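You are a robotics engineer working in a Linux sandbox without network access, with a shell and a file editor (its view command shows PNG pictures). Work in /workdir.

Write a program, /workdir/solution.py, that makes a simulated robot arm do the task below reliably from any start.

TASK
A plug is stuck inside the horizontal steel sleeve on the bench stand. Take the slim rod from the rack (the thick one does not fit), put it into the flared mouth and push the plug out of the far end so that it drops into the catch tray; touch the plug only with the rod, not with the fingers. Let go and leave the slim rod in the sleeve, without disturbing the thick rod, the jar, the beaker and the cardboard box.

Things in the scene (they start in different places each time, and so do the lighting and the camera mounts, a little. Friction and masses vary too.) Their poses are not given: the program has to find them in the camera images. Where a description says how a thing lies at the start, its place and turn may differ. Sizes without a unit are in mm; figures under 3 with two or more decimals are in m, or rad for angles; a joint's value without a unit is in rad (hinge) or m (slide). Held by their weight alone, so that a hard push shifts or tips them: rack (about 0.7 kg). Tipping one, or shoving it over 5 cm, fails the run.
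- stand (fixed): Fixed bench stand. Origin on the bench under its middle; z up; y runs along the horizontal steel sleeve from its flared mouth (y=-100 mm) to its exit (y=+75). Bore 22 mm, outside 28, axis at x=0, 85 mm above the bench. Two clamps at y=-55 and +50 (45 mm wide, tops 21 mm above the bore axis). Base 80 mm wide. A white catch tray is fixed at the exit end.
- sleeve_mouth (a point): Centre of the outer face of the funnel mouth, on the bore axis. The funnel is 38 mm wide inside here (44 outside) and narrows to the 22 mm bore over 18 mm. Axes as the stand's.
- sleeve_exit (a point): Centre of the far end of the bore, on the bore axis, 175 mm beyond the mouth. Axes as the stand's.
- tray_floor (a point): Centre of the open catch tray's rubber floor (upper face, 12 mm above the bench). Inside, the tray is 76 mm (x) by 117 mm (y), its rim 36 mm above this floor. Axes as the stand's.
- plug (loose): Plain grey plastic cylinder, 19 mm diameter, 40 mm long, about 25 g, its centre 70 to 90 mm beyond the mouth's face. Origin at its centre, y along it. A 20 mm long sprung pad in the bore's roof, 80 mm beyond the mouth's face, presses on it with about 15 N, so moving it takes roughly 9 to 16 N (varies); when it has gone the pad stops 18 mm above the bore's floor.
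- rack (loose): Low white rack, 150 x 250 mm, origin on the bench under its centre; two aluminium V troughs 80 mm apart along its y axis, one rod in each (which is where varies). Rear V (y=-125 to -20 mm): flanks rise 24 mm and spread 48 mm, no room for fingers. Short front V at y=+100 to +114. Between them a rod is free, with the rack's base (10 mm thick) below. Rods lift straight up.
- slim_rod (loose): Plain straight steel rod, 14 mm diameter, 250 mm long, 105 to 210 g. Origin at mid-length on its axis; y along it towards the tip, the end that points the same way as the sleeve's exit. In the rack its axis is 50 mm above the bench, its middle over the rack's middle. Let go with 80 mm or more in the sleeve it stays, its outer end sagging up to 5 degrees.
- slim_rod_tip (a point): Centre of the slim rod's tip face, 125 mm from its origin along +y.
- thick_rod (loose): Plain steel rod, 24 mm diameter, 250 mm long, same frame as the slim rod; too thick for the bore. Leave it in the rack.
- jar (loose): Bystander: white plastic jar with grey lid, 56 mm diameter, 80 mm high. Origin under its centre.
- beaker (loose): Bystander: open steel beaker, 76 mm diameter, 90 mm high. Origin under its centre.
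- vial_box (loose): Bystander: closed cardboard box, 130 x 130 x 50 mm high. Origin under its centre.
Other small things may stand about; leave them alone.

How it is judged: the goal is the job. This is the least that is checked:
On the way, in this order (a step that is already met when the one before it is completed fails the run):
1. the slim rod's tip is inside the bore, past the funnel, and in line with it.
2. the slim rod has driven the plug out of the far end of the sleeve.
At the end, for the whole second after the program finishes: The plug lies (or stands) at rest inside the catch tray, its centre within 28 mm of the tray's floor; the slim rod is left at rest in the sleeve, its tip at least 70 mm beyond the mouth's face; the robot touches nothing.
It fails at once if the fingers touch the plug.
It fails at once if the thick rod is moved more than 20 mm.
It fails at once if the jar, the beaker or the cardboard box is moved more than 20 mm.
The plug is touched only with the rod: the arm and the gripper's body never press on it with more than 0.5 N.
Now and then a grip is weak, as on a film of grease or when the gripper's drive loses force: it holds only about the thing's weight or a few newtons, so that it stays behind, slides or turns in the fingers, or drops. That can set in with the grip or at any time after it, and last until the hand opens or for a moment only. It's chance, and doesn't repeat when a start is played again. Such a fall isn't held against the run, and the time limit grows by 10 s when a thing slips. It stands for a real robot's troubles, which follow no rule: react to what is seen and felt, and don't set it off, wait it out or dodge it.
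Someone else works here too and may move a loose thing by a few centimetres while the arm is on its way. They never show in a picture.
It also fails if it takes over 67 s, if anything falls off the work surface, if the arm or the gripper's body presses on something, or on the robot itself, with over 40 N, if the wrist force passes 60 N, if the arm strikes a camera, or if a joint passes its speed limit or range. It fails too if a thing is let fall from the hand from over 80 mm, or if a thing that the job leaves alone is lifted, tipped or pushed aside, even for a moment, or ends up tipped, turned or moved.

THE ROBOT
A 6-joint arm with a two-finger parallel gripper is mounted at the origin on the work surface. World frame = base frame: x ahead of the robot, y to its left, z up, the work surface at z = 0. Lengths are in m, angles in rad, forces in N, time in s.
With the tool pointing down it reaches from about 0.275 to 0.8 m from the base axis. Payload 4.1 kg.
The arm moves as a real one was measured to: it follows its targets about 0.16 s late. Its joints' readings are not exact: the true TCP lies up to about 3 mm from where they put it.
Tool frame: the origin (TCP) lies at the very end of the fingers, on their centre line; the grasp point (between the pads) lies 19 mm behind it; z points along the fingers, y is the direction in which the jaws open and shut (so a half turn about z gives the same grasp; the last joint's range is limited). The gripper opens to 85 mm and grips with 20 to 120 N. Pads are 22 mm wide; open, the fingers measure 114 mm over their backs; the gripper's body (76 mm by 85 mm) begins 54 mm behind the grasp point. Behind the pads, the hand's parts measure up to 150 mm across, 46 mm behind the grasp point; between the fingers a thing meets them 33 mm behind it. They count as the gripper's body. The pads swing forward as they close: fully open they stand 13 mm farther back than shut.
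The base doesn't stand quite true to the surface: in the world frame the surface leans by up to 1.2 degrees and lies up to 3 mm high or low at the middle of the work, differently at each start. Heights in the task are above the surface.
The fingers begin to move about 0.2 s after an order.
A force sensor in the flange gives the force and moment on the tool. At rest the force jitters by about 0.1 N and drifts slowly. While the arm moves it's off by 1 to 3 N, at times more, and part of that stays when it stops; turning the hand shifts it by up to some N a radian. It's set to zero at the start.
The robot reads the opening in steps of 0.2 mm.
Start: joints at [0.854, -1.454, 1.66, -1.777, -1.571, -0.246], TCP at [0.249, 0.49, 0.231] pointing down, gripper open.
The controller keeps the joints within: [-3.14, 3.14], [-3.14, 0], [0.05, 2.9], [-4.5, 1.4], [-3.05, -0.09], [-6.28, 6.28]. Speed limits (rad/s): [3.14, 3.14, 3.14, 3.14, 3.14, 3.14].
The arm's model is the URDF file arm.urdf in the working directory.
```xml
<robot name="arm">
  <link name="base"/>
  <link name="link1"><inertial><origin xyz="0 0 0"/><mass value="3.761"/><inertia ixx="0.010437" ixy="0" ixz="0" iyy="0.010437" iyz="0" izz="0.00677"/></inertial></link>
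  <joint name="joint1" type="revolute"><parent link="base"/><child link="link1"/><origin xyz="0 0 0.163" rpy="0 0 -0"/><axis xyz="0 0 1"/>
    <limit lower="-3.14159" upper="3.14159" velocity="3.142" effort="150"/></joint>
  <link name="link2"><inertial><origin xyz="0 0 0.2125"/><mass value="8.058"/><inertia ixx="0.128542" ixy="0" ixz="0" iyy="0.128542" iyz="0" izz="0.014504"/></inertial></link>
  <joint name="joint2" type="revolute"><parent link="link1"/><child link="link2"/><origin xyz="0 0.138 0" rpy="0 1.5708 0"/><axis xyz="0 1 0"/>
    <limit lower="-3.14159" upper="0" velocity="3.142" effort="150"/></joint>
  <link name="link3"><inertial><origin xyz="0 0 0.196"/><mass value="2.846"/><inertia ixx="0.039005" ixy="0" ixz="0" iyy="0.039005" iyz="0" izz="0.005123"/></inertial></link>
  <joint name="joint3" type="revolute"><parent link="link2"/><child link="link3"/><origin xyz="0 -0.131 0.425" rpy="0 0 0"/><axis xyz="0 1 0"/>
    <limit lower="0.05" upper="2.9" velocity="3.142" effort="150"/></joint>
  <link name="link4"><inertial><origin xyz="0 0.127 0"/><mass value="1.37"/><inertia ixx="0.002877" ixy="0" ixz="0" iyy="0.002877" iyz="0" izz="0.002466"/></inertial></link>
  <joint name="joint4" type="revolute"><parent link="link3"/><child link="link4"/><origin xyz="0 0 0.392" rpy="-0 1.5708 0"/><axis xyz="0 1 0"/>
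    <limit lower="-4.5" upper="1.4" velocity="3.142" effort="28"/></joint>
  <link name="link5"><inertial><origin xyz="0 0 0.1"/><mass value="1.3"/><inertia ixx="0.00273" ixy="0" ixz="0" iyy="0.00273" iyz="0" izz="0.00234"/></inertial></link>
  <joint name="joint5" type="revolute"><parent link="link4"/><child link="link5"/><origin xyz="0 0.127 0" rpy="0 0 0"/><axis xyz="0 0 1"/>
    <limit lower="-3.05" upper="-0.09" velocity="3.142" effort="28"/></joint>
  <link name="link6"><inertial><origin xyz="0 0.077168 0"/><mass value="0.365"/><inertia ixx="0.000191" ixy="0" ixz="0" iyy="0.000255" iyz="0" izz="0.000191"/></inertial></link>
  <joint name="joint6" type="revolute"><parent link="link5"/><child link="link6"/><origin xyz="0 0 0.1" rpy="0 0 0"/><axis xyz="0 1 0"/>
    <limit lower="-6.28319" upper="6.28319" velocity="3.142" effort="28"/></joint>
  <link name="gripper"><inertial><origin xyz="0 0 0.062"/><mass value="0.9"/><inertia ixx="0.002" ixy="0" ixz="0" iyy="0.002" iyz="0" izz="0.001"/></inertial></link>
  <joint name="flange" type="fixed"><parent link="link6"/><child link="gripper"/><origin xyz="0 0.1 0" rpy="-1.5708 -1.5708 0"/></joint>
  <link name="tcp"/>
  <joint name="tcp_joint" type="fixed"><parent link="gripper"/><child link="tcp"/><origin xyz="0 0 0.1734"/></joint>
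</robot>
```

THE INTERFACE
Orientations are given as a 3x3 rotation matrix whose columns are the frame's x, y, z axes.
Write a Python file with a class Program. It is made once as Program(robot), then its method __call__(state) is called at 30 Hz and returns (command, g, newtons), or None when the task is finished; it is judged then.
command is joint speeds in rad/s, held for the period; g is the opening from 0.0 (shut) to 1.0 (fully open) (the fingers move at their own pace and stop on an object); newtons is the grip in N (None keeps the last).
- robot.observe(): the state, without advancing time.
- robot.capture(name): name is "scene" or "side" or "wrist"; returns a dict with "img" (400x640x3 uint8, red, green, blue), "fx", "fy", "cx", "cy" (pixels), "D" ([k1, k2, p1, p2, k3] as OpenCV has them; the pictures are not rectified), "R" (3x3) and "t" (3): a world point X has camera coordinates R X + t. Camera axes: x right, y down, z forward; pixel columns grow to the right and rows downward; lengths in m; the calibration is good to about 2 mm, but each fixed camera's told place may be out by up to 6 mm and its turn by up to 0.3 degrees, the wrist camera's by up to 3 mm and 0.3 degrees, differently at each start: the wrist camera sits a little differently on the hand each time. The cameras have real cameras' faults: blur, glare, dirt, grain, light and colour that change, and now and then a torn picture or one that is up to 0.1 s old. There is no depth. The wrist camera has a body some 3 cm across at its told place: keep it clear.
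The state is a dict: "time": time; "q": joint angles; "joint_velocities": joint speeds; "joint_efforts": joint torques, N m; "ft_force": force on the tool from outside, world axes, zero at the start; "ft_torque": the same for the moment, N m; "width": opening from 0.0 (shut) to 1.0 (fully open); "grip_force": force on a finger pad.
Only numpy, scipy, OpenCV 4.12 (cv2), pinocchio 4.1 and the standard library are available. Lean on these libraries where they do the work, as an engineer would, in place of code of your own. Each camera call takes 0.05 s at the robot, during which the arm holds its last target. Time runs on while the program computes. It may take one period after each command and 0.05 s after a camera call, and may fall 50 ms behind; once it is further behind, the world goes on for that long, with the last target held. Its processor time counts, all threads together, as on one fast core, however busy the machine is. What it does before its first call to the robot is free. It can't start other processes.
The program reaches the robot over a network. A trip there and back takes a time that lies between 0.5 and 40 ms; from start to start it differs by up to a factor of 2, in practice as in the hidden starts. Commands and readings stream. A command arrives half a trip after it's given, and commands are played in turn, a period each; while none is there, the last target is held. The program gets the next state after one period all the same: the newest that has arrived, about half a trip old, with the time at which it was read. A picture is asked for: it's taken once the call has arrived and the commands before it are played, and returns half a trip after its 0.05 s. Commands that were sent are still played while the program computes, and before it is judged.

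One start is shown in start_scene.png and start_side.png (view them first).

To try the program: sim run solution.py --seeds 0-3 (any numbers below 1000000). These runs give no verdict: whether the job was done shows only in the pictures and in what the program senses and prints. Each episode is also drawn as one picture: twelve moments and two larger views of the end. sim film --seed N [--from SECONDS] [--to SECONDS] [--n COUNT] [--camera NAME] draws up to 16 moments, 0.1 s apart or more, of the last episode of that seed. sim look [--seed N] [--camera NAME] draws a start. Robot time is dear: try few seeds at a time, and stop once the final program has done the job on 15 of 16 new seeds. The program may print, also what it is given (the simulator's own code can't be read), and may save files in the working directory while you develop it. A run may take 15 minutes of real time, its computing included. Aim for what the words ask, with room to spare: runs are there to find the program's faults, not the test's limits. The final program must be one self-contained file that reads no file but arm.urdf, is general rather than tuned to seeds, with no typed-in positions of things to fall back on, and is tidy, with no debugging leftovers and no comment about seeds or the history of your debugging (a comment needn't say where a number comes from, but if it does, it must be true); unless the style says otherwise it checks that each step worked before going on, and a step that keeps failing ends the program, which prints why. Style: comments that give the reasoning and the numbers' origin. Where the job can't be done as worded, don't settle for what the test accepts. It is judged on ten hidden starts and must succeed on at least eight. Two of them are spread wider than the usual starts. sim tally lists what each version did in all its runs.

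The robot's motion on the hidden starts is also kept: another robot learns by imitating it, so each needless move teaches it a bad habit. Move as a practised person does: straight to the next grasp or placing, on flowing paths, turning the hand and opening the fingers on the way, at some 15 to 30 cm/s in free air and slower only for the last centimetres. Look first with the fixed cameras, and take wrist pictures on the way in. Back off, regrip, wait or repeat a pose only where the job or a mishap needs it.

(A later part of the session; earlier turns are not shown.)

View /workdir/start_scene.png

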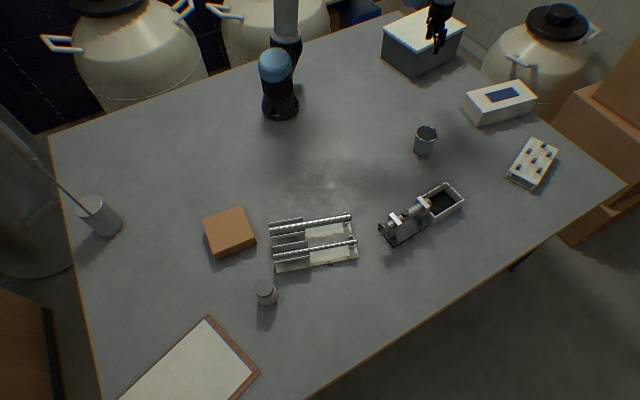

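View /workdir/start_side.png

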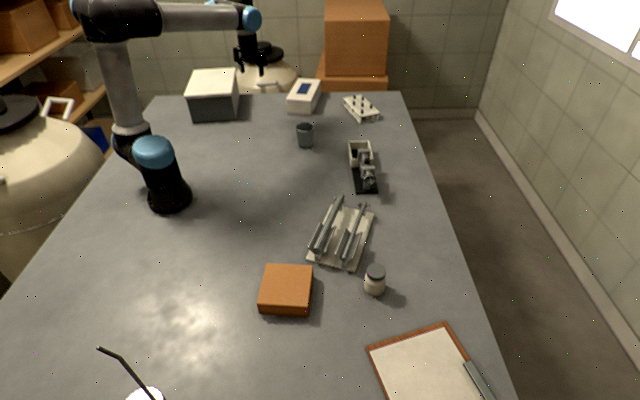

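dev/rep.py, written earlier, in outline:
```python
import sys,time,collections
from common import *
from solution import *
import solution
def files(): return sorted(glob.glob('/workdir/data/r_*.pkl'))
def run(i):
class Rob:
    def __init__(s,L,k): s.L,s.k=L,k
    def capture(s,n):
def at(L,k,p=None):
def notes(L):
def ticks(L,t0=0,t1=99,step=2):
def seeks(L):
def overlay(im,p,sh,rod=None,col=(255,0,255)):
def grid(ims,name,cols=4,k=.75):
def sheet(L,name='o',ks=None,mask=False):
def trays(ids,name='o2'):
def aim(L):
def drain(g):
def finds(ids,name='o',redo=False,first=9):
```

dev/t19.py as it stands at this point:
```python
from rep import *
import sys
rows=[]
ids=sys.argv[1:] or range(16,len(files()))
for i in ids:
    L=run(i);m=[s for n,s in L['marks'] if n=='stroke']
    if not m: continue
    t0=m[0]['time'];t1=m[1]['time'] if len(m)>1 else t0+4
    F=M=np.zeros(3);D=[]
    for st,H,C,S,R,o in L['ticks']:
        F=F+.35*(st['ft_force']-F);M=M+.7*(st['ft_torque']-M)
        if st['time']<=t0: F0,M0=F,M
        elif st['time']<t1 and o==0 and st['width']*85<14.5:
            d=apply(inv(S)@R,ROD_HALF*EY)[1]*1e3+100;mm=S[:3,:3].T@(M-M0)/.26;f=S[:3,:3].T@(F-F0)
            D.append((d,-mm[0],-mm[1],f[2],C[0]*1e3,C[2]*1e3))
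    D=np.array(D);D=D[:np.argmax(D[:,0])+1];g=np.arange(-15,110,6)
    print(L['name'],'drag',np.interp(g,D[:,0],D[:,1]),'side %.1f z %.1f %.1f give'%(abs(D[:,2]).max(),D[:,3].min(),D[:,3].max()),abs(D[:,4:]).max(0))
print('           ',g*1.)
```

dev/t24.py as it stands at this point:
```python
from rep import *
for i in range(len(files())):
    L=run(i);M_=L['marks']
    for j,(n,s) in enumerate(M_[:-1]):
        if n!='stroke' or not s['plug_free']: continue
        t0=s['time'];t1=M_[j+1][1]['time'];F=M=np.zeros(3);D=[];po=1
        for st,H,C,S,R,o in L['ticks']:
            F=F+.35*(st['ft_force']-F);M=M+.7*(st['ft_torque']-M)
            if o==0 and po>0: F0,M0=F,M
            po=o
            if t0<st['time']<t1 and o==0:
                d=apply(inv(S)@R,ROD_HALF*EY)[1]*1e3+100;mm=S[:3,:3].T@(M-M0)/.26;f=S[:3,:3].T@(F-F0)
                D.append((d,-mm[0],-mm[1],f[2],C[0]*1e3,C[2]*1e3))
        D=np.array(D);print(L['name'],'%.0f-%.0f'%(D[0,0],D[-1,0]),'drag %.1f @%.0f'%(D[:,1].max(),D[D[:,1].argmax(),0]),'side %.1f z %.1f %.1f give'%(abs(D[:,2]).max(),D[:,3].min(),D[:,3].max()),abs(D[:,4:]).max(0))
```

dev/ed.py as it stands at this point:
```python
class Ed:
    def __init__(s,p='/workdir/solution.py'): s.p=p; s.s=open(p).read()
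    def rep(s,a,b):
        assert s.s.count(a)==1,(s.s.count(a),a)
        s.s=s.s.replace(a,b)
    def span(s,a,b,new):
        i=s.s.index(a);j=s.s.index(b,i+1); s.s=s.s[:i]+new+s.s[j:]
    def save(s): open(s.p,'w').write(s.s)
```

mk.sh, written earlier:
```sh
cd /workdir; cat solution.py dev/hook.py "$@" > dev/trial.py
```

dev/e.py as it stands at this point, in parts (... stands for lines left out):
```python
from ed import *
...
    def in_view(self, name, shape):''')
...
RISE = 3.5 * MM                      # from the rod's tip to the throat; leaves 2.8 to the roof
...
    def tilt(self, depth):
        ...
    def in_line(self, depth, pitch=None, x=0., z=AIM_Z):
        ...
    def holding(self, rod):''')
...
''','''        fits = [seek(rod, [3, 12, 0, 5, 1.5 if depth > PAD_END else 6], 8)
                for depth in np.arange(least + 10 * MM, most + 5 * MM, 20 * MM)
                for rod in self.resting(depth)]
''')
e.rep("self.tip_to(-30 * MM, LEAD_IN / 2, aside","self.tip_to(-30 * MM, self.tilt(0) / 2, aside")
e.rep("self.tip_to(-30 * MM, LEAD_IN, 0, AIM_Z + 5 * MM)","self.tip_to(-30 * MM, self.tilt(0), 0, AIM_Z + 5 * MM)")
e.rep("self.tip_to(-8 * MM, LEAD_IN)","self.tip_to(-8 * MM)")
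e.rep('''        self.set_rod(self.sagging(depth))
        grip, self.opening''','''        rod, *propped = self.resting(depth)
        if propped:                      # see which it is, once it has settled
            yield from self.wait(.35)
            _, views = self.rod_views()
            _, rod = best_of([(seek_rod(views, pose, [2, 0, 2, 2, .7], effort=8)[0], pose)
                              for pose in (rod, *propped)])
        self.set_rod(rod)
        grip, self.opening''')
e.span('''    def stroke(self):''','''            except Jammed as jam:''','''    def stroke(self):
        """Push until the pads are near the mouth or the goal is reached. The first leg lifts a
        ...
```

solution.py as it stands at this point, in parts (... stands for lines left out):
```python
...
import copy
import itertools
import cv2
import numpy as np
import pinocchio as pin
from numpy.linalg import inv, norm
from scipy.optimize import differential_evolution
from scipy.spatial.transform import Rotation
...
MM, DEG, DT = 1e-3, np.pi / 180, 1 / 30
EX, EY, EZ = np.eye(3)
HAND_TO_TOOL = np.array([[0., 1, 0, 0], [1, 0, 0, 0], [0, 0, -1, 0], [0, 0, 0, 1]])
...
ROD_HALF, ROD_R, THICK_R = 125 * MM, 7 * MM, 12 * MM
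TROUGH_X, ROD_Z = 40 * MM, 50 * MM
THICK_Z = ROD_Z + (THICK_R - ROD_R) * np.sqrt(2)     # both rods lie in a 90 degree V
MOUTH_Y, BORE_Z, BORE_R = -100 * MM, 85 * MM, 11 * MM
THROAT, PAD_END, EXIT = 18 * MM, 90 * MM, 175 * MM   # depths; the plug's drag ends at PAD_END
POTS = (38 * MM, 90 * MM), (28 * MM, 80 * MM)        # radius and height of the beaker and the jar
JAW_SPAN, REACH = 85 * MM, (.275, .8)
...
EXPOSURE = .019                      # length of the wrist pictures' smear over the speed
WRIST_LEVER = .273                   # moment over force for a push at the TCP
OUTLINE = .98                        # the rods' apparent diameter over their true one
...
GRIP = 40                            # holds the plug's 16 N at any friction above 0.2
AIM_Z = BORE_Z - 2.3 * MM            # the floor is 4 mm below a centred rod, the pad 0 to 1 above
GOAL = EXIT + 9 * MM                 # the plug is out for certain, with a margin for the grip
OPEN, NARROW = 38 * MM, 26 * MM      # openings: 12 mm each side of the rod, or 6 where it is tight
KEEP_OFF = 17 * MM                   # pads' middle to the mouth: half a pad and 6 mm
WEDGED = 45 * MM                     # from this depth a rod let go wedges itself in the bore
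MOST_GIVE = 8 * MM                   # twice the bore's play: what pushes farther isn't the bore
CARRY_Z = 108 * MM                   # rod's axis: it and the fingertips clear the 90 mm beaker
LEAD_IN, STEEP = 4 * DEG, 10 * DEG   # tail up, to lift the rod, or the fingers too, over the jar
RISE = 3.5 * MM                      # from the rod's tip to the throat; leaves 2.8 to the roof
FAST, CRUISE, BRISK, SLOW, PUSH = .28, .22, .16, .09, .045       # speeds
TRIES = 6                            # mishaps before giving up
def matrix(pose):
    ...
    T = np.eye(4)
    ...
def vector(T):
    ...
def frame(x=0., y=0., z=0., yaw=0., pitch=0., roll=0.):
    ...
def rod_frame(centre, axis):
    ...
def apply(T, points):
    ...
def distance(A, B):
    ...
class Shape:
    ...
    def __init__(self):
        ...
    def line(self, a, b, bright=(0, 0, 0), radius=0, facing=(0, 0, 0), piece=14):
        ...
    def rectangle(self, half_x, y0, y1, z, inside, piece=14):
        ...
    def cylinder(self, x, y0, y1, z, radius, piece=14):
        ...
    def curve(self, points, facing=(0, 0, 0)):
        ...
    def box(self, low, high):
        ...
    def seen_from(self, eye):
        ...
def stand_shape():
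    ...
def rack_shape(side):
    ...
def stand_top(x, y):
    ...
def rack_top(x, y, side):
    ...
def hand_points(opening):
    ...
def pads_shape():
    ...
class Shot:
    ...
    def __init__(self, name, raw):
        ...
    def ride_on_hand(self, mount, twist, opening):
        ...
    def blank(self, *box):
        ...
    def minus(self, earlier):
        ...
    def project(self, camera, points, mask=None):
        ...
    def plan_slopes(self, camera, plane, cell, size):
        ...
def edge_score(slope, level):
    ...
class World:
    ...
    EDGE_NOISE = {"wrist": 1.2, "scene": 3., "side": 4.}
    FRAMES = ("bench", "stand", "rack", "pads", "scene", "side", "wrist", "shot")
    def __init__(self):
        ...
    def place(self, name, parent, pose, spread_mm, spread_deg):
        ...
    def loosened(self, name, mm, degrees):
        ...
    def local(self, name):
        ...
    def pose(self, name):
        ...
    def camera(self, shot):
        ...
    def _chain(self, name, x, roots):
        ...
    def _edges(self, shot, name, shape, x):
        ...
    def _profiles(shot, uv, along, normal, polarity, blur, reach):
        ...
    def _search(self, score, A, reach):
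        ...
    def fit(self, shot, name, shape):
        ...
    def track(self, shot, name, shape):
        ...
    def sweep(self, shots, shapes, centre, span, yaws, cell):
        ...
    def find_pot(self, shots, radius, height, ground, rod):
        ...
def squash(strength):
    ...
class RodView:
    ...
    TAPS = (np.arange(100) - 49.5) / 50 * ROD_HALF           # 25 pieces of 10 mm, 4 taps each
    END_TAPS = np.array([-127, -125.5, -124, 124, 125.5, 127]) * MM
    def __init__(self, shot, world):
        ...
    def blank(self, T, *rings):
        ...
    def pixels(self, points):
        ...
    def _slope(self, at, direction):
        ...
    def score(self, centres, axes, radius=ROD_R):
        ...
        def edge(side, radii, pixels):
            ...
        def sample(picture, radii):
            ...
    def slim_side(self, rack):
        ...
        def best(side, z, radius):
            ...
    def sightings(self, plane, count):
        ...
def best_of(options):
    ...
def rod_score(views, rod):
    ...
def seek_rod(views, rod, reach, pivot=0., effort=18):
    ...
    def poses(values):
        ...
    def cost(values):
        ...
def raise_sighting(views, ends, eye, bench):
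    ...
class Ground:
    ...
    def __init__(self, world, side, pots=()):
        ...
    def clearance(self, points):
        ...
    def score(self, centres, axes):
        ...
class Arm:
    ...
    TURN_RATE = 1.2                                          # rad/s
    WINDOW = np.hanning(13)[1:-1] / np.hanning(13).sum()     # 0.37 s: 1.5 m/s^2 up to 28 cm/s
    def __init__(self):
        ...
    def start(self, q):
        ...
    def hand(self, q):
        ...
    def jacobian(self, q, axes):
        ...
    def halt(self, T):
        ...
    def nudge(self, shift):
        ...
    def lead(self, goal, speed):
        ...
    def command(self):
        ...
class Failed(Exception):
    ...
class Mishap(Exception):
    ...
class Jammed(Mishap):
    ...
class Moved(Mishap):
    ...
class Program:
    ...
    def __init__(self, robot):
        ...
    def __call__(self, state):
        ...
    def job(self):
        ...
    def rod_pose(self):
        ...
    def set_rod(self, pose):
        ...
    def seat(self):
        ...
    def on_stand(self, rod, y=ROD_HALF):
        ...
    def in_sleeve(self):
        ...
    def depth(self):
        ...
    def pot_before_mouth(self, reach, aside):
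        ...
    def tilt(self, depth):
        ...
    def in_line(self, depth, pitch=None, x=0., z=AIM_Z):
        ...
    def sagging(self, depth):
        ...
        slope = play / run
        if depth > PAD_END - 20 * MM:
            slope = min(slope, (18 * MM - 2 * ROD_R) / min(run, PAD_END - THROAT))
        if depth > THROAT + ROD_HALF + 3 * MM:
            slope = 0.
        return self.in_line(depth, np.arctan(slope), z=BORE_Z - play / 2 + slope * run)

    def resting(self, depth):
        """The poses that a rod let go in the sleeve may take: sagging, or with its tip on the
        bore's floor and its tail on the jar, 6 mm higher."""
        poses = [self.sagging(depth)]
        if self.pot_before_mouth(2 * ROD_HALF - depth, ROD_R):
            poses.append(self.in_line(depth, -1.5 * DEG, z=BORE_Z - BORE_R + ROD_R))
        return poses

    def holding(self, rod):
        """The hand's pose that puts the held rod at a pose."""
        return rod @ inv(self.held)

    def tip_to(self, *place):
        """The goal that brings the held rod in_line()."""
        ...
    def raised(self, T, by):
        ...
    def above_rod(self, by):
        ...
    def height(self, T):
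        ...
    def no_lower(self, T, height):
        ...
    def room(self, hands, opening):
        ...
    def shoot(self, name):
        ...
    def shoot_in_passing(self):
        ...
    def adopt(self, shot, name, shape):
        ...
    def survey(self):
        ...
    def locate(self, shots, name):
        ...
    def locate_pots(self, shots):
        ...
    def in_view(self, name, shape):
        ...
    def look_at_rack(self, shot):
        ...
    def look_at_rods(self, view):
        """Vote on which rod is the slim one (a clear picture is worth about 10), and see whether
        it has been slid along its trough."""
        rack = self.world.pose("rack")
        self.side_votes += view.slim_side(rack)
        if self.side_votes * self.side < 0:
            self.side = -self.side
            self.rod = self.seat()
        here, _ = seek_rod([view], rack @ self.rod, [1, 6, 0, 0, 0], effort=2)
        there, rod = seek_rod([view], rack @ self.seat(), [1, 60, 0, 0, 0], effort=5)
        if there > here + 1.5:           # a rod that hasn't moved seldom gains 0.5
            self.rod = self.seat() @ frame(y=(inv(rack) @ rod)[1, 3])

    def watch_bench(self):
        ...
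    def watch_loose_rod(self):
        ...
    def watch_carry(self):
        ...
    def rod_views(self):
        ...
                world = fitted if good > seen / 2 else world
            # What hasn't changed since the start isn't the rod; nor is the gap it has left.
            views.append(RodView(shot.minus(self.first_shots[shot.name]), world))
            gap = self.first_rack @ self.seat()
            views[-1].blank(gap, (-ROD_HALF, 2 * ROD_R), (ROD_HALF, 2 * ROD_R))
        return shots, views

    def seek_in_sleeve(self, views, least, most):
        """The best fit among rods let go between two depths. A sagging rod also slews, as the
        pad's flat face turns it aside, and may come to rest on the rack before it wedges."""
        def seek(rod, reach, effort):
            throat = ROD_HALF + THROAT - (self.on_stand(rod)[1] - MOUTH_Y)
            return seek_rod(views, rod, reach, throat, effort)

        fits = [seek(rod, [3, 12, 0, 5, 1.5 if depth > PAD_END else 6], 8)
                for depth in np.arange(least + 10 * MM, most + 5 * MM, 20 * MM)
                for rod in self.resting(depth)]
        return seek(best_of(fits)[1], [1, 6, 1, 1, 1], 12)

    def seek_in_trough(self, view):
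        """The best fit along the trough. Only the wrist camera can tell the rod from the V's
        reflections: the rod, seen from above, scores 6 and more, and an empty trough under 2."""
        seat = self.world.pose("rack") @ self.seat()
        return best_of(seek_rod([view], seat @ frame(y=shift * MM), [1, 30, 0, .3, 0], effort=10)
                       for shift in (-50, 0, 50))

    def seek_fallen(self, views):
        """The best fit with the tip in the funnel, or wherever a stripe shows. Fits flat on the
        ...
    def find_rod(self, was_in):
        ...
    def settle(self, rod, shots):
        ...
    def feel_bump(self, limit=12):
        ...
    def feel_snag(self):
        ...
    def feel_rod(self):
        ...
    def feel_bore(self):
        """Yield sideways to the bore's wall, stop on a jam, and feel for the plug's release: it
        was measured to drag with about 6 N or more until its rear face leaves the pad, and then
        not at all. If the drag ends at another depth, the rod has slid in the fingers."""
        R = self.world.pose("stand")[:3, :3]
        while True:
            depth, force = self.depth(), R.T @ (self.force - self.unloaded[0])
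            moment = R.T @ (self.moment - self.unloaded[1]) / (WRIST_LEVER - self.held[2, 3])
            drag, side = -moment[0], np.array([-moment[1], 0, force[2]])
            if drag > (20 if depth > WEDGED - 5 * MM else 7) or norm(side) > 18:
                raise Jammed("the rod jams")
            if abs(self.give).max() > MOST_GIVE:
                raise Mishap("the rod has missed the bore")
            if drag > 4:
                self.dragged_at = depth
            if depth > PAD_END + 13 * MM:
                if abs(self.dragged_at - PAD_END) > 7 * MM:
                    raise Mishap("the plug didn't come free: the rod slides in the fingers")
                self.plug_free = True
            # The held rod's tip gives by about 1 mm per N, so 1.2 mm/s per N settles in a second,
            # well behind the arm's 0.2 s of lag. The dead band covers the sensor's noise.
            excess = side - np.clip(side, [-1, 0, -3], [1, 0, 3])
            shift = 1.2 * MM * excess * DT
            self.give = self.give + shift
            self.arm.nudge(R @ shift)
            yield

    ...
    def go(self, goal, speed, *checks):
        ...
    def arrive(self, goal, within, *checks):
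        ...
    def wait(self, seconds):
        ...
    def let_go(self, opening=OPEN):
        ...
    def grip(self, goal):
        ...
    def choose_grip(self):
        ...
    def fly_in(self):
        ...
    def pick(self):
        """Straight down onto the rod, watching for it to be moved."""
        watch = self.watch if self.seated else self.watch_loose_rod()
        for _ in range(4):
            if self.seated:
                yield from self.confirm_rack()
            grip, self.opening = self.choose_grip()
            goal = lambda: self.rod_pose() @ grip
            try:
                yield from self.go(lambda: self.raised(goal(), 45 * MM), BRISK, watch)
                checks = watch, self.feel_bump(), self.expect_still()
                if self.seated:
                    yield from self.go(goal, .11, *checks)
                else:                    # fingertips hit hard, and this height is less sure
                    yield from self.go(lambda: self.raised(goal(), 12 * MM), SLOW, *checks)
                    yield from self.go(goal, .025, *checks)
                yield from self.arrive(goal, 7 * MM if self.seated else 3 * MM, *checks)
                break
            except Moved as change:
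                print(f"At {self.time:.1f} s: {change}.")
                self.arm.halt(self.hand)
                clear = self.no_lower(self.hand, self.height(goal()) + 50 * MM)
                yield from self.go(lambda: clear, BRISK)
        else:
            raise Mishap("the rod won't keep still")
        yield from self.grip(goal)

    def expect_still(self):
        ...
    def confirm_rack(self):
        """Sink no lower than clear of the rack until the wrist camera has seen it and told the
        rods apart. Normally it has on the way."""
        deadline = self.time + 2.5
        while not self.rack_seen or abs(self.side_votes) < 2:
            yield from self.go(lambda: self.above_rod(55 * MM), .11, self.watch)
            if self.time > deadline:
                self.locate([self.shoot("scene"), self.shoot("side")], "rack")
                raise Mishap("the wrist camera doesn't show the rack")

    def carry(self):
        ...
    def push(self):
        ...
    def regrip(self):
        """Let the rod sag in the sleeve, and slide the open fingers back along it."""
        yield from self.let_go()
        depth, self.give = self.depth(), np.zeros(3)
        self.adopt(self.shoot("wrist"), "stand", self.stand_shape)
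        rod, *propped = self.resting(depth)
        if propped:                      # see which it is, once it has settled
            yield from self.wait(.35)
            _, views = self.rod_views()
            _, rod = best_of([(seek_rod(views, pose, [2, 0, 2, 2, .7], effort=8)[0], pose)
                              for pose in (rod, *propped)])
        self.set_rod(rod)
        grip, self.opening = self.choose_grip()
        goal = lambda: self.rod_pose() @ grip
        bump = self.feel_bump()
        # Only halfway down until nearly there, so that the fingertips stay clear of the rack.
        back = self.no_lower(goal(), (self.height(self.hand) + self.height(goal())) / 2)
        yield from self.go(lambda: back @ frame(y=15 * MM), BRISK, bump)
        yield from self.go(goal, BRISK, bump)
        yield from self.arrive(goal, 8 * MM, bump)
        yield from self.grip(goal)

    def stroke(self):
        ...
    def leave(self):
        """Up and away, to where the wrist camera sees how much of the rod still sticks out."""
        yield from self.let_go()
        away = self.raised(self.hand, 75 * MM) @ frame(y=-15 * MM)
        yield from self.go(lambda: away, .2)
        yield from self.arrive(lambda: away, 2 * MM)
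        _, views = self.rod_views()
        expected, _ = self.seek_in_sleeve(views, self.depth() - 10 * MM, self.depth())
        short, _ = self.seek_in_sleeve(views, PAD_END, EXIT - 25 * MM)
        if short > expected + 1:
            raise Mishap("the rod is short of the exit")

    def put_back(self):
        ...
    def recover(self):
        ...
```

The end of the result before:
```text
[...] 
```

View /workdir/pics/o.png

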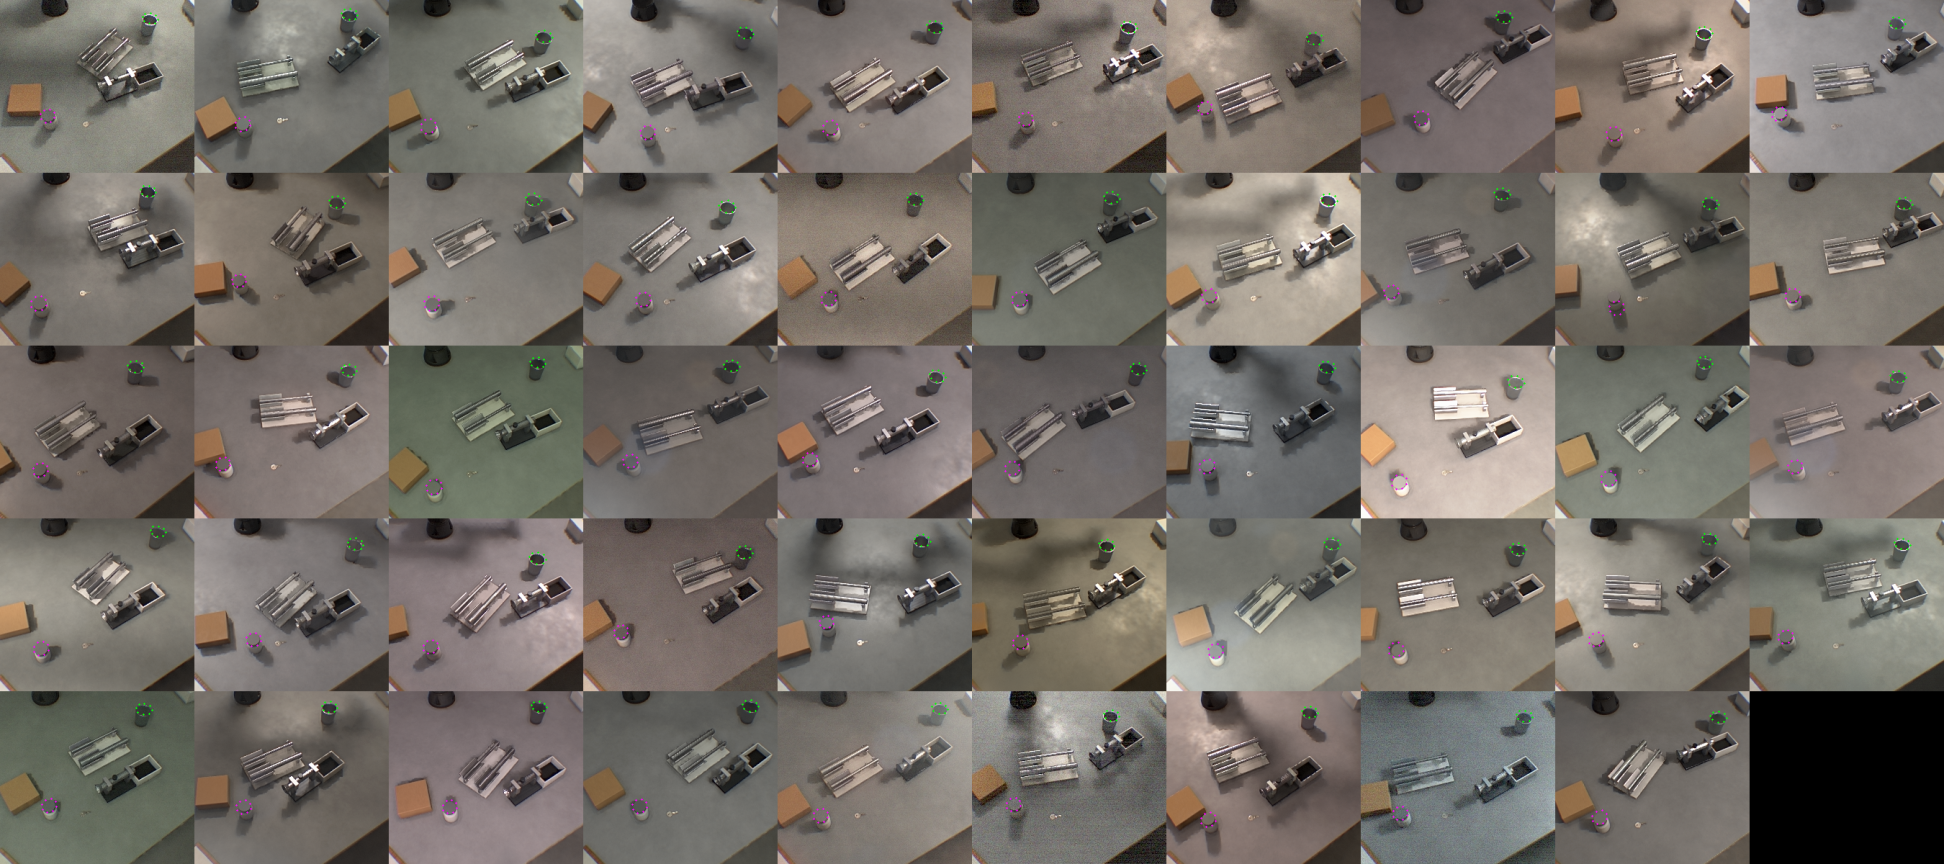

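```bash
cd /workdir; sh dev/mk.sh; sim run dev/trial.py --seeds 114,39,100 | grep -v drawn; sim tally | tail -2; cd dev; ids=$(python3 -c "
from rep import *
print(*[f[-10:-4] for f in files()[-3:]])"); python3 t19.py $ids; python3 t24.py | tail -4; python3 -c "
from rep import *
ids='$ids'.split();trays(ids);motion(ids)
for i in ids:
  for t,n,reach,s,s0,d,r in run(i)['extra']:
    if n==3 and reach[1]==0: print(i,'%.2f'%t,n,reach,'%.1f (%.1f)'%(s,s0),(vector(r)*U)[:5])"
```

View /workdir/pics/o.png

View /workdir/pics/o2.png

```text
seed 114: ran (17.72 s, 0.33 s of it while the program computed)
  peaks (forces smoothed over 0.04 s; joint_speed as a share of its limit): {'wrist_N': 5.79, 'joint_speed': 0.29}
  printed:
    At 4.3 s: the rod has been moved.
    Done at 14.8 s: the rod's tip is past the sleeve's exit.
    736053 pick@3.5 carry@6.1 stroke@7.6 stroke@12.3 leave@13.8 jar [  -4. -162.]
seed 39: ran (24.8 s, 2.98 s of it while the program computed)
  peaks (forces smoothed over 0.04 s; joint_speed as a share of its limit): {'wrist_N': 12.47, 'joint_speed': 0.25}
  printed:
    At 13.4 s: the plug didn't come free: the rod slides in the fingers.
    Done at 21.7 s: the rod's tip is past the sleeve's exit.
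    302797 pick@2.9 carry@4.8 stroke@7.6 stroke@12.3 recover@13.4 find_rod@15.1 [True seated=False depth=163 [669. -88.  87.  -4.  -1.]] pick@18.3 stroke@19.9 leave@20.6 jar [ -33. -193.]
seed 100: ran (17.27 s, 0.42 s of it while the program computed)
  peaks (forces smoothed over 0.04 s; joint_speed as a share of its limit): {'wrist_N': 5.6, 'joint_speed': 0.27}
  printed:
    Done at 14.3 s: the rod's tip is past the sleeve's exit.
    371391 pick@3.4 carry@5.1 stroke@6.2 stroke@10.2 stroke@12.5 leave@13.3 jar [ 163. -465.]
3 run
version 22, dev/trial.py: 3 runs, on seeds 39,100,114; peak wrist force 12 N, highest fall 29 mm, largest shift of a thing to be left alone 1 mm
The program as it stands hasn't run.
736053 drag [-0.4 -0.5 -0.4 -0.3 -0.3 -0.3 -0.4 -0.4 -0.4 -0.3 -0.1  0.1  0.3  2.   6.   6.1  6.1  6.   1.3  0.7  0.5] side 1.0 z -0.6 0.9 give [0. 0.]
371391 drag [-0.  -0.  -0.   0.1  0.1  0.1  0.1  0.1  0.   0.   0.   0.   0.   1.4  5.5  5.5  5.3  4.8  0.4  0.3  0.2] side 0.8 z -2.0 -0.1 give [0. 0.]
302797 drag [-0.4 -0.5 -0.4 -0.4 -0.3 -0.3 -0.3 -0.4 -0.4 -0.4 -0.1  0.1  0.3  0.4  5.6  6.   5.8  5.3  0.8  0.7  0.7] side 0.7 z -0.9 0.6 give [0. 0.]
            [-15.  -9.  -3.   3.   9.  15.  21.  27.  33.  39.  45.  51.  57.  63.  69.  75.  81.  87.  93.  99. 105.]
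371391 108-158 drag 0.1 @109 side 1.3 z -1.9 1.9 give [0. 0.]
371391 158-181 drag 0.1 @159 side 0.3 z -1.3 0.7 give [0. 0.]
302797 108-157 drag 3.7 @157 side 0.2 z -1.1 6.0 give [0.  0.2]
302797 163-181 drag 0.8 @181 side 0.3 z 0.2 5.3 give [0.  0.3]
736053 10.86 3 (2, 0, 2, 2, 0.7) 5.6 (1.9) [ 612.6 -175.1   78.9    1.5    2.1]
736053 10.86 3 (2, 0, 2, 2, 0.7) 11.4 (9.8) [ 615.3 -175.    82.8    2.8   -1.8]
302797 10.86 3 (2, 0, 2, 2, 0.7) 7.5 (1.4) [ 666.7 -142.6   79.7   -1.5    3.8]
302797 10.86 3 (2, 0, 2, 2, 0.7) 10.2 (-0.0) [ 666.9 -142.8   81.9   -1.7   -0.2]
```

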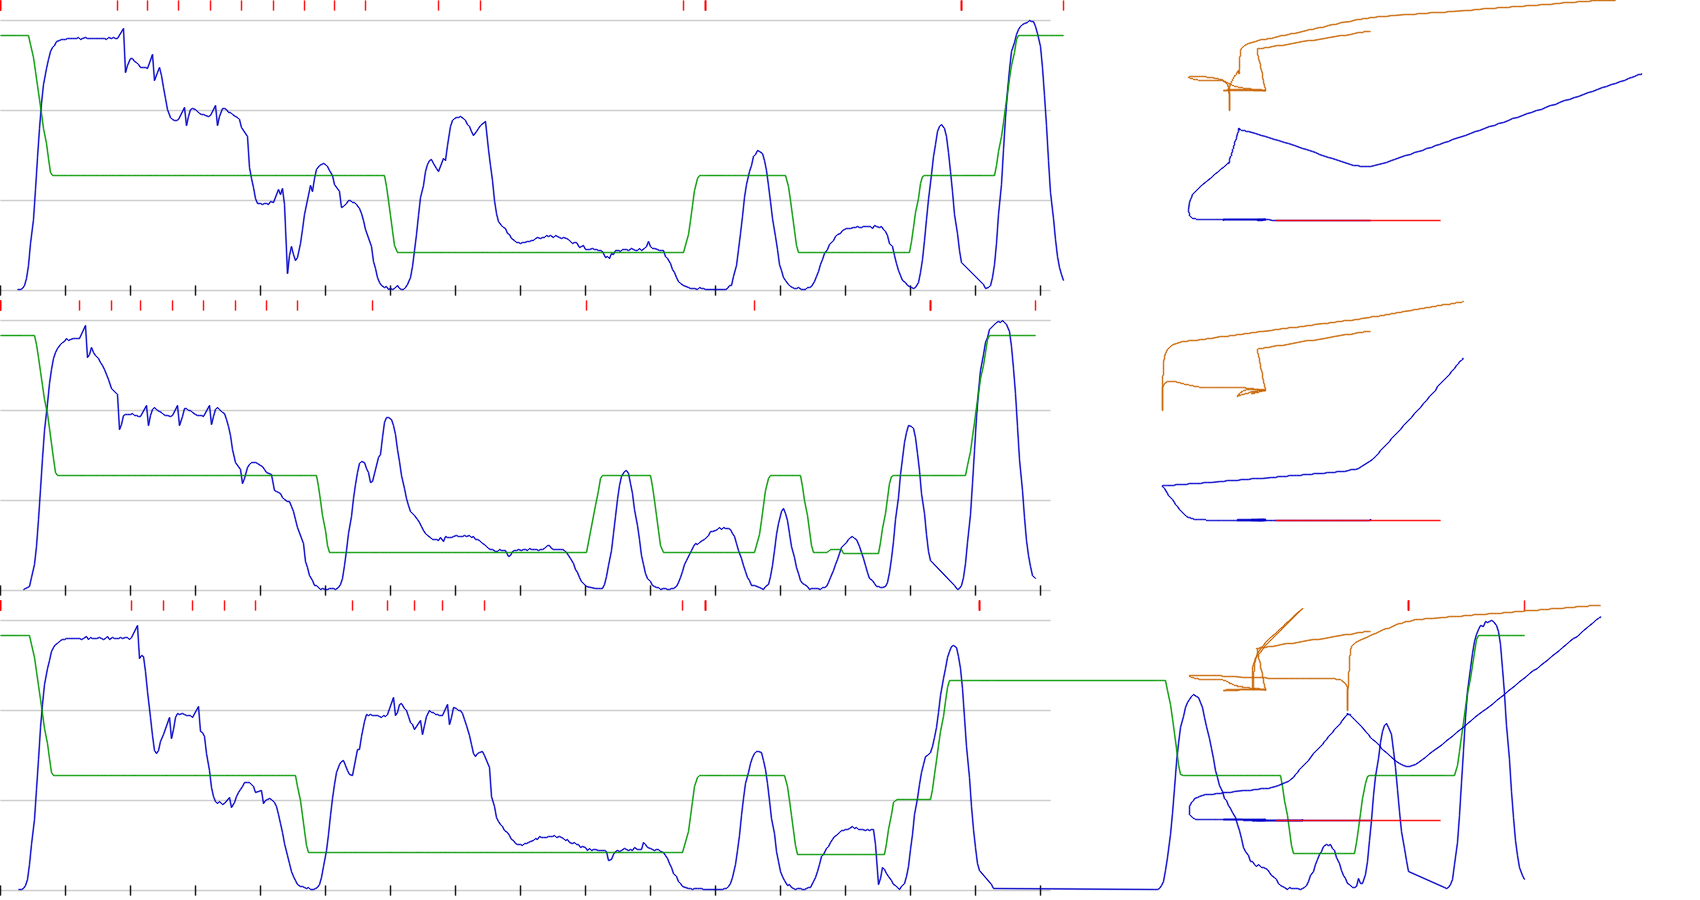

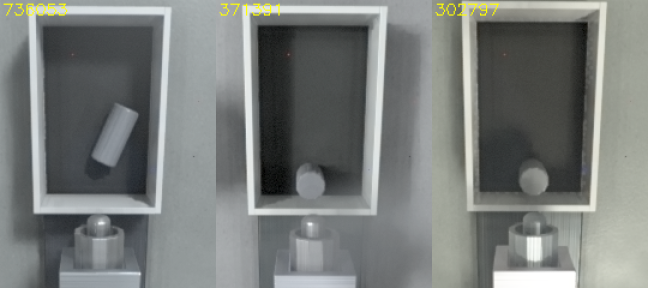

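```bash
cd /workdir/dev; python3 -c "
from rep import *
L=run('736053');sheet(L,ks=range(3,11))
for s in L['snaps'][:13]:print('%.2f'%s['time'],s['rack_seen'],s['side'],'%.1f'%s['side_votes'])
ticks(run('302797'),12.2,13.5,3)
for i in range(16,len(files())):
    L=run(i);m=[s for n,s in L['marks'] if n=='carry'][0];S=[s for s in L['snaps'] if s['time']<m['time']]+[m]
    v=np.array([s['side_votes'] for s in S[3:]])*m['side'];pk=[s for n,s in L['marks'] if n=='pick'][0]
    print(L['name'],v[0],np.diff(v)[np.diff(v)!=0],'at pick %.1f'%(pk['side_votes']*m['side']))
"
```

View /workdir/pics/o.png

```text
0.00 False 1 0.0
0.00 False 1 0.0
0.00 False 1 0.0
1.81 False -1 -0.5
2.27 False -1 -0.5
2.75 False -1 -0.5
3.23 False -1 -0.5
3.72 True -1 -1.5
4.20 True -1 -3.8
4.68 True 1 10.6
5.14 True 1 14.9
5.62 True 1 20.9
6.74 True 1 20.9
12.24 [0. 0.] [   0.  -193.3   71.3] [  0. 108.  81.] F [-0.2  0.9  0. ] M [4 8 0] w 14.8 g 0
12.34 [0. 0.] [   0.  -193.3   71.3] [  0.  107.9  81. ] F [-0.3  0.7 -0. ] M [8 5 0] w 11.9 g 42
12.44 [0. 0.] [   0.  -193.2   71.3] [  0.  108.1  81. ] F [-0.6  0.  -0.1] M [-14   1   0] w 11.9 g 42
12.54 [0. 0.] [  -0.  -192.4   71.6] [  0.  108.9  81.1] F [-1.  -0.3 -1. ] M [-23   0   1] w 11.9 g 42
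12.64 [0. 0.] [  -0.  -189.6   72.2] [  0.  111.7  81.4] F [-0.6 -0.2 -1. ] M [-10   1   0] w 11.9 g 42
12.74 [0. 0.] [  -0.1 -185.2   73.2] [ -0.  116.1  81.9] F [-0.2 -0.1 -1.8] M [-11   0   0] w 11.9 g 42
12.84 [0. 0.] [  -0.  -179.6   73.8] [ -0.  121.7  82.4] F [-0.7  0.4 -0.8] M [-9  1  1] w 11.9 g 42
12.94 [0. 0.] [  -0.  -173.3   73.9] [ -0.  128.   82.6] F [-0.6 -0.2 -1.3] M [-9  1  1] w 11.9 g 42
13.04 [0. 0.] [  -0.  -166.6   73.7] [  0.  134.8  82.6] F [-0.3 -0.7  0. ] M [-8  1 -1] w 11.9 g 42
13.14 [0. 0.] [   0.  -159.7   73.6] [  0.1 141.7  82.7] F [-1.  -0.7  1.2] M [-15   1   0] w 11.9 g 42
13.24 [0. 0.] [   0.2 -152.8   73.6] [  0.2 148.5  82.8] F [-1.1 -2.8  3.1] M [-48   2   1] w 11.9 g 42
13.34 [0.  0.1] [   0.4 -146.2   73.7] [  0.4 155.1  83. ] F [ 0.1 -4.6  6.9] M [-96   5   0] w 11.9 g 43
13.44 [0.  0.2] [   0.7 -139.5   74.1] [  0.  159.6  81.2] F [-0.8 -5.4 13.1] M [-139   13    2] w 11.9 g 43
981419 0.5 [ 4.3  9.6 17.1 13.3] at pick 4.8
949686 0.5 [ 7.4  8.4 17.3 11.7] at pick 7.9
645565 0.5 [ 7.7  6.4  9.9 10.7] at pick 8.2
670739 0.5 [ 6.6  5.8 13.4 11.3] at pick 7.1
279274 0.5 [ 6.6  9.4 14.4 11.4] at pick 7.1
622805 0.5 [ 5.  10.7 13.2 15.1] at pick 5.5
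184391 0.5 [ 6.9  6.6  9.9 10.8] at pick 7.4
603865 0.5 [ 0.9  7.  10.   9.8] at pick 1.4
286651 0.5 [5.4 3.3 7.7] at pick 0.5
656608 0.5 [ 4.8 11.  14.3] at pick 5.3
673952 0.5 [8.8 9.2 9.2] at pick 0.5
978805 0.5 [ 4.2  8.5 12.3 11.8] at pick 4.7
984398 0.5 [4.7 0.  4.5 7.4] at pick 5.2
770368 0.5 [ 4.4 11.2  9.4] at pick 4.9
726359 0.5 [ 6.3  8.3 14.1 16.7] at pick 6.8
752594 -0.5 [ 3.1  3.9  7.   6.4  9.8 10.4 11.2  9.9 10.6  5.3 10.7  9.9  9.5 10.1 11.2  9.   9.1] at pick 6.5
908358 0.5 [ 1.9 10.7 11.4] at pick 2.4
019088 0.5 [ 9.9 14.5 11.9] at pick 0.5
239957 0.5 [10.2  7.1  7.1] at pick 10.7
836846 -0.5 [ 4.  10.5  9.4 10.5] at pick 3.5
319839 -0.5 [ 4.6  4.7 18.2 14.6] at pick 4.1
323263 0.5 [ 1.   2.7 12.9 12.6] at pick 1.5
024320 0.5 [11.  13.4 11.2] at pick 11.5
790370 0.5 [ 0.2  1.2  9.  16.1 13. ] at pick 1.9
407684 0.5 [2.  8.3 6.3 8.7] at pick 2.5
620208 -0.5 [ 6.1  8.7 10.6  9.7] at pick 5.6
454589 -0.5 [ 1.2  6.4  6.2 10.7] at pick 0.7
264856 0.5 [ 1.9 10.6 11.6] at pick 2.4
168701 0.5 [10.3 16.3 12. ] at pick 10.8
702785 0.5 [ 3.3 11.7 11.9] at pick 3.8
694023 0.5 [10.1 15.7 11.4] at pick 10.6
942409 0.5 [ 4.9 12.8 12.9] at pick 5.4
635827 0.5 [ 8.4  5.7 10.5] at pick 0.5
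736053 -0.5 [-1.  -2.3 14.4  4.3  5.9] at pick -1.5
371391 0.5 [ 6.7 12.4 10.5] at pick 7.2
302797 0.5 [ 1.   2.7 13.3 12.4] at pick 1.5
```

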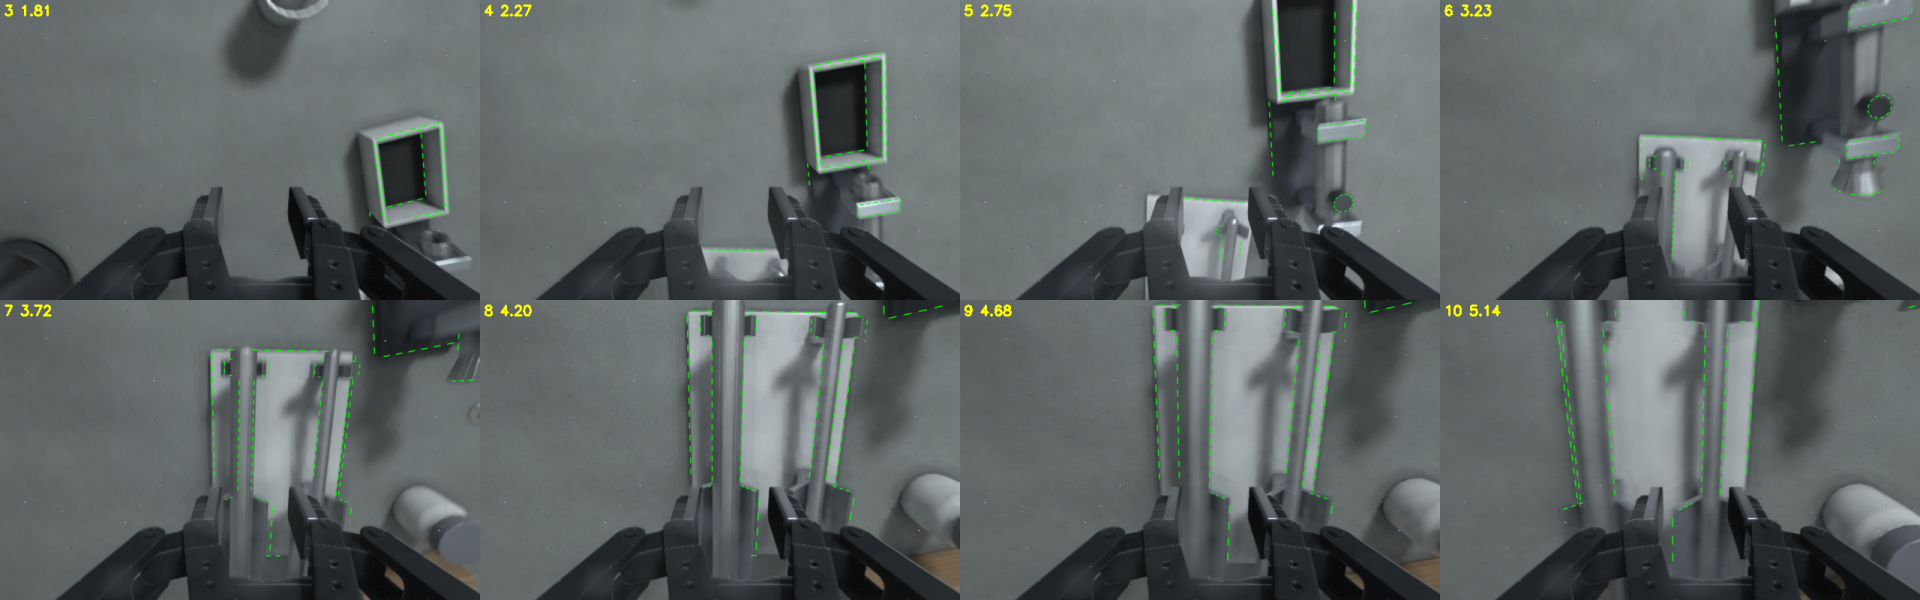

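```bash
cd /workdir/dev; export OMP_NUM_THREADS=1 OPENBLAS_NUM_THREADS=1; cat > e.py <<'E'
from ed import *
e=Ed()
e.rep("abs(self.side_votes) < 2:","abs(self.side_votes) < 5:")
e.rep("(a clear picture is worth about 10), and see whether\n        it has been slid along its trough.","(a clear picture is worth about 10, a smeared one can\n        be wrong by 2 or so), and see whether it has been slid along its trough.")
e.span("    def resting(self, depth):","    def holding(self","")
e.span("    def seek_in_sleeve(self","    def seek_in_trough",'''    def seek_in_sleeve(self, views, least, most):
        """The best fit among rods let go between two depths. The sag isn't sure: the pad's flat
        face turns the rod aside, and it may come to rest on the rack or the jar before it wedges."""
        slide = min(12, (most - least) / 2 / MM)

        def seek(rod, reach, effort):
            throat = ROD_HALF + THROAT - (self.on_stand(rod)[1] - MOUTH_Y)
            return seek_rod(views, rod, reach, throat, effort)

        fits = []
        for depth in np.arange(least + slide * MM, most + 5 * MM, 20 * MM):
            propped = depth < PAD_END or self.pot_before_mouth(2 * ROD_HALF - depth, ROD_R)
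            fits.append(seek(self.sagging(depth), [3, slide, 0, 5, 6 if propped else 1.5], 12))
        return seek(best_of(fits)[1], [1, slide / 2, 1, 1, 1], 12)

''')
e.span("        rod, *propped = self.resting(depth)","        grip, self.opening",'''        self.set_rod(self.sagging(depth))
        if self.pot_before_mouth(2 * ROD_HALF - depth, ROD_R):
            yield from self.wait(.35)    # its tail may land on the jar: see how it has settled
            self.set_rod(self.seek_in_sleeve(self.rod_views()[1], depth, depth)[1])
''')
e.rep("self.seek_in_sleeve(views, self.depth() - 10 * MM, self.depth())","self.seek_in_sleeve(views, self.depth() - 12 * MM, self.depth() + 5 * MM)")
e.rep('''            if drag > 4:
''','''            if drag > 4 and (-force[1] > 3 or not self.plug_free):   # leverage can mimic drag
''')
e.rep("was measured to drag with about 6 N or more until its rear face leaves the pad, and then\n        not at all.","was measured to drag with 5 to 8 N until its rear face leaves the pad, and then not at\n        all.")
e.save()
E
python3 e.py; awk 'length>100{print FNR": "$0}' ../solution.py; cat > t32.py <<'E'
from rep import *
ims=[]
for i in('736053','302797'):
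    L=run(i);k=[k for k,c in enumerate(L['caps']) if c[0]=='scene'][1]-1
    p=at(L,k);d=p.depth();_,views=p.rod_views();s,r=p.seek_in_sleeve(views,d,d);S=inv(p.world.pose('stand'))
    print(s,np.array([rod_score([v],r) for v in views]),vector(S@r)*U,p.on_stand(r)*1e3,vector(S@p.sagging(d))*U)
    for pit in np.arange(-3,5.1,1):
        q=p.in_line(d,pit*DEG,z=.081+np.tan(max(pit,0)*DEG)*(d-.018))
        print(pit,'%.1f'%seek_rod(views,q,[3,0,0,5,0],.125+.018-d,15)[0],end=' | ')
    print()
    sh=at(L,k).shoot('scene');b=L['caps'][k+1][1]['img'];c=views[1].pixels(r[None,:3,3])[0]
    im=np.exp(views[1].shade)-15;b=cv2.resize(cv2.getRectSubPix(im,(134,134),tuple(c.tolist())),(536,536),interpolation=cv2.INTER_CUBIC).clip(0,255).astype('uint8');b=cv2.cvtColor(b,cv2.COLOR_GRAY2RGB)
    for q,col in((r,(255,0,255)),(p.sagging(d),(0,255,0))):
        for e in (views[1].pixels(apply(q,np.outer(np.linspace(-1,1,6),ROD_HALF*EY)))-c)*4+267.5: cv2.circle(b,tuple(e.astype(int).tolist()),2,col,-1)
    ims+=[b,cv2.resize(L['caps'][k][1]['img'][:,120:520],(536,536))]
grid(ims,'o',4,.9)
E
python3 t32.py
```

View /workdir/pics/o.png

```text
1161:         face turns the rod aside, and it may come to rest on the rack or the jar before it wedges."""
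11.486315727233887 [1.1 6.3 4.1] [   0.8 -117.2   83.9   -0.5   -3.5    0.3] [ 1.8  7.6 76.3] [  -0.  -117.3   79.    -0.     3.2    0. ]
-3.0 10.7 | -2.0 11.3 | -1.0 10.7 | 0.0 8.4 | 1.0 7.0 | 2.0 5.8 | 3.0 5.8 | 4.0 5.7 | 5.0 5.2 | 
9.904388427734375 [2.1 2.3 5.5] [   2.2 -117.    79.4    2.8    4.     0.5] [-3.9  7.5 88. ] [   0.  -117.1   79.1   -0.     3.2   -0. ]
-3.0 5.7 | -2.0 8.7 | -1.0 10.1 | 0.0 9.2 | 1.0 9.0 | 2.0 9.4 | 3.0 9.8 | 4.0 9.3 | 5.0 9.3 |
```

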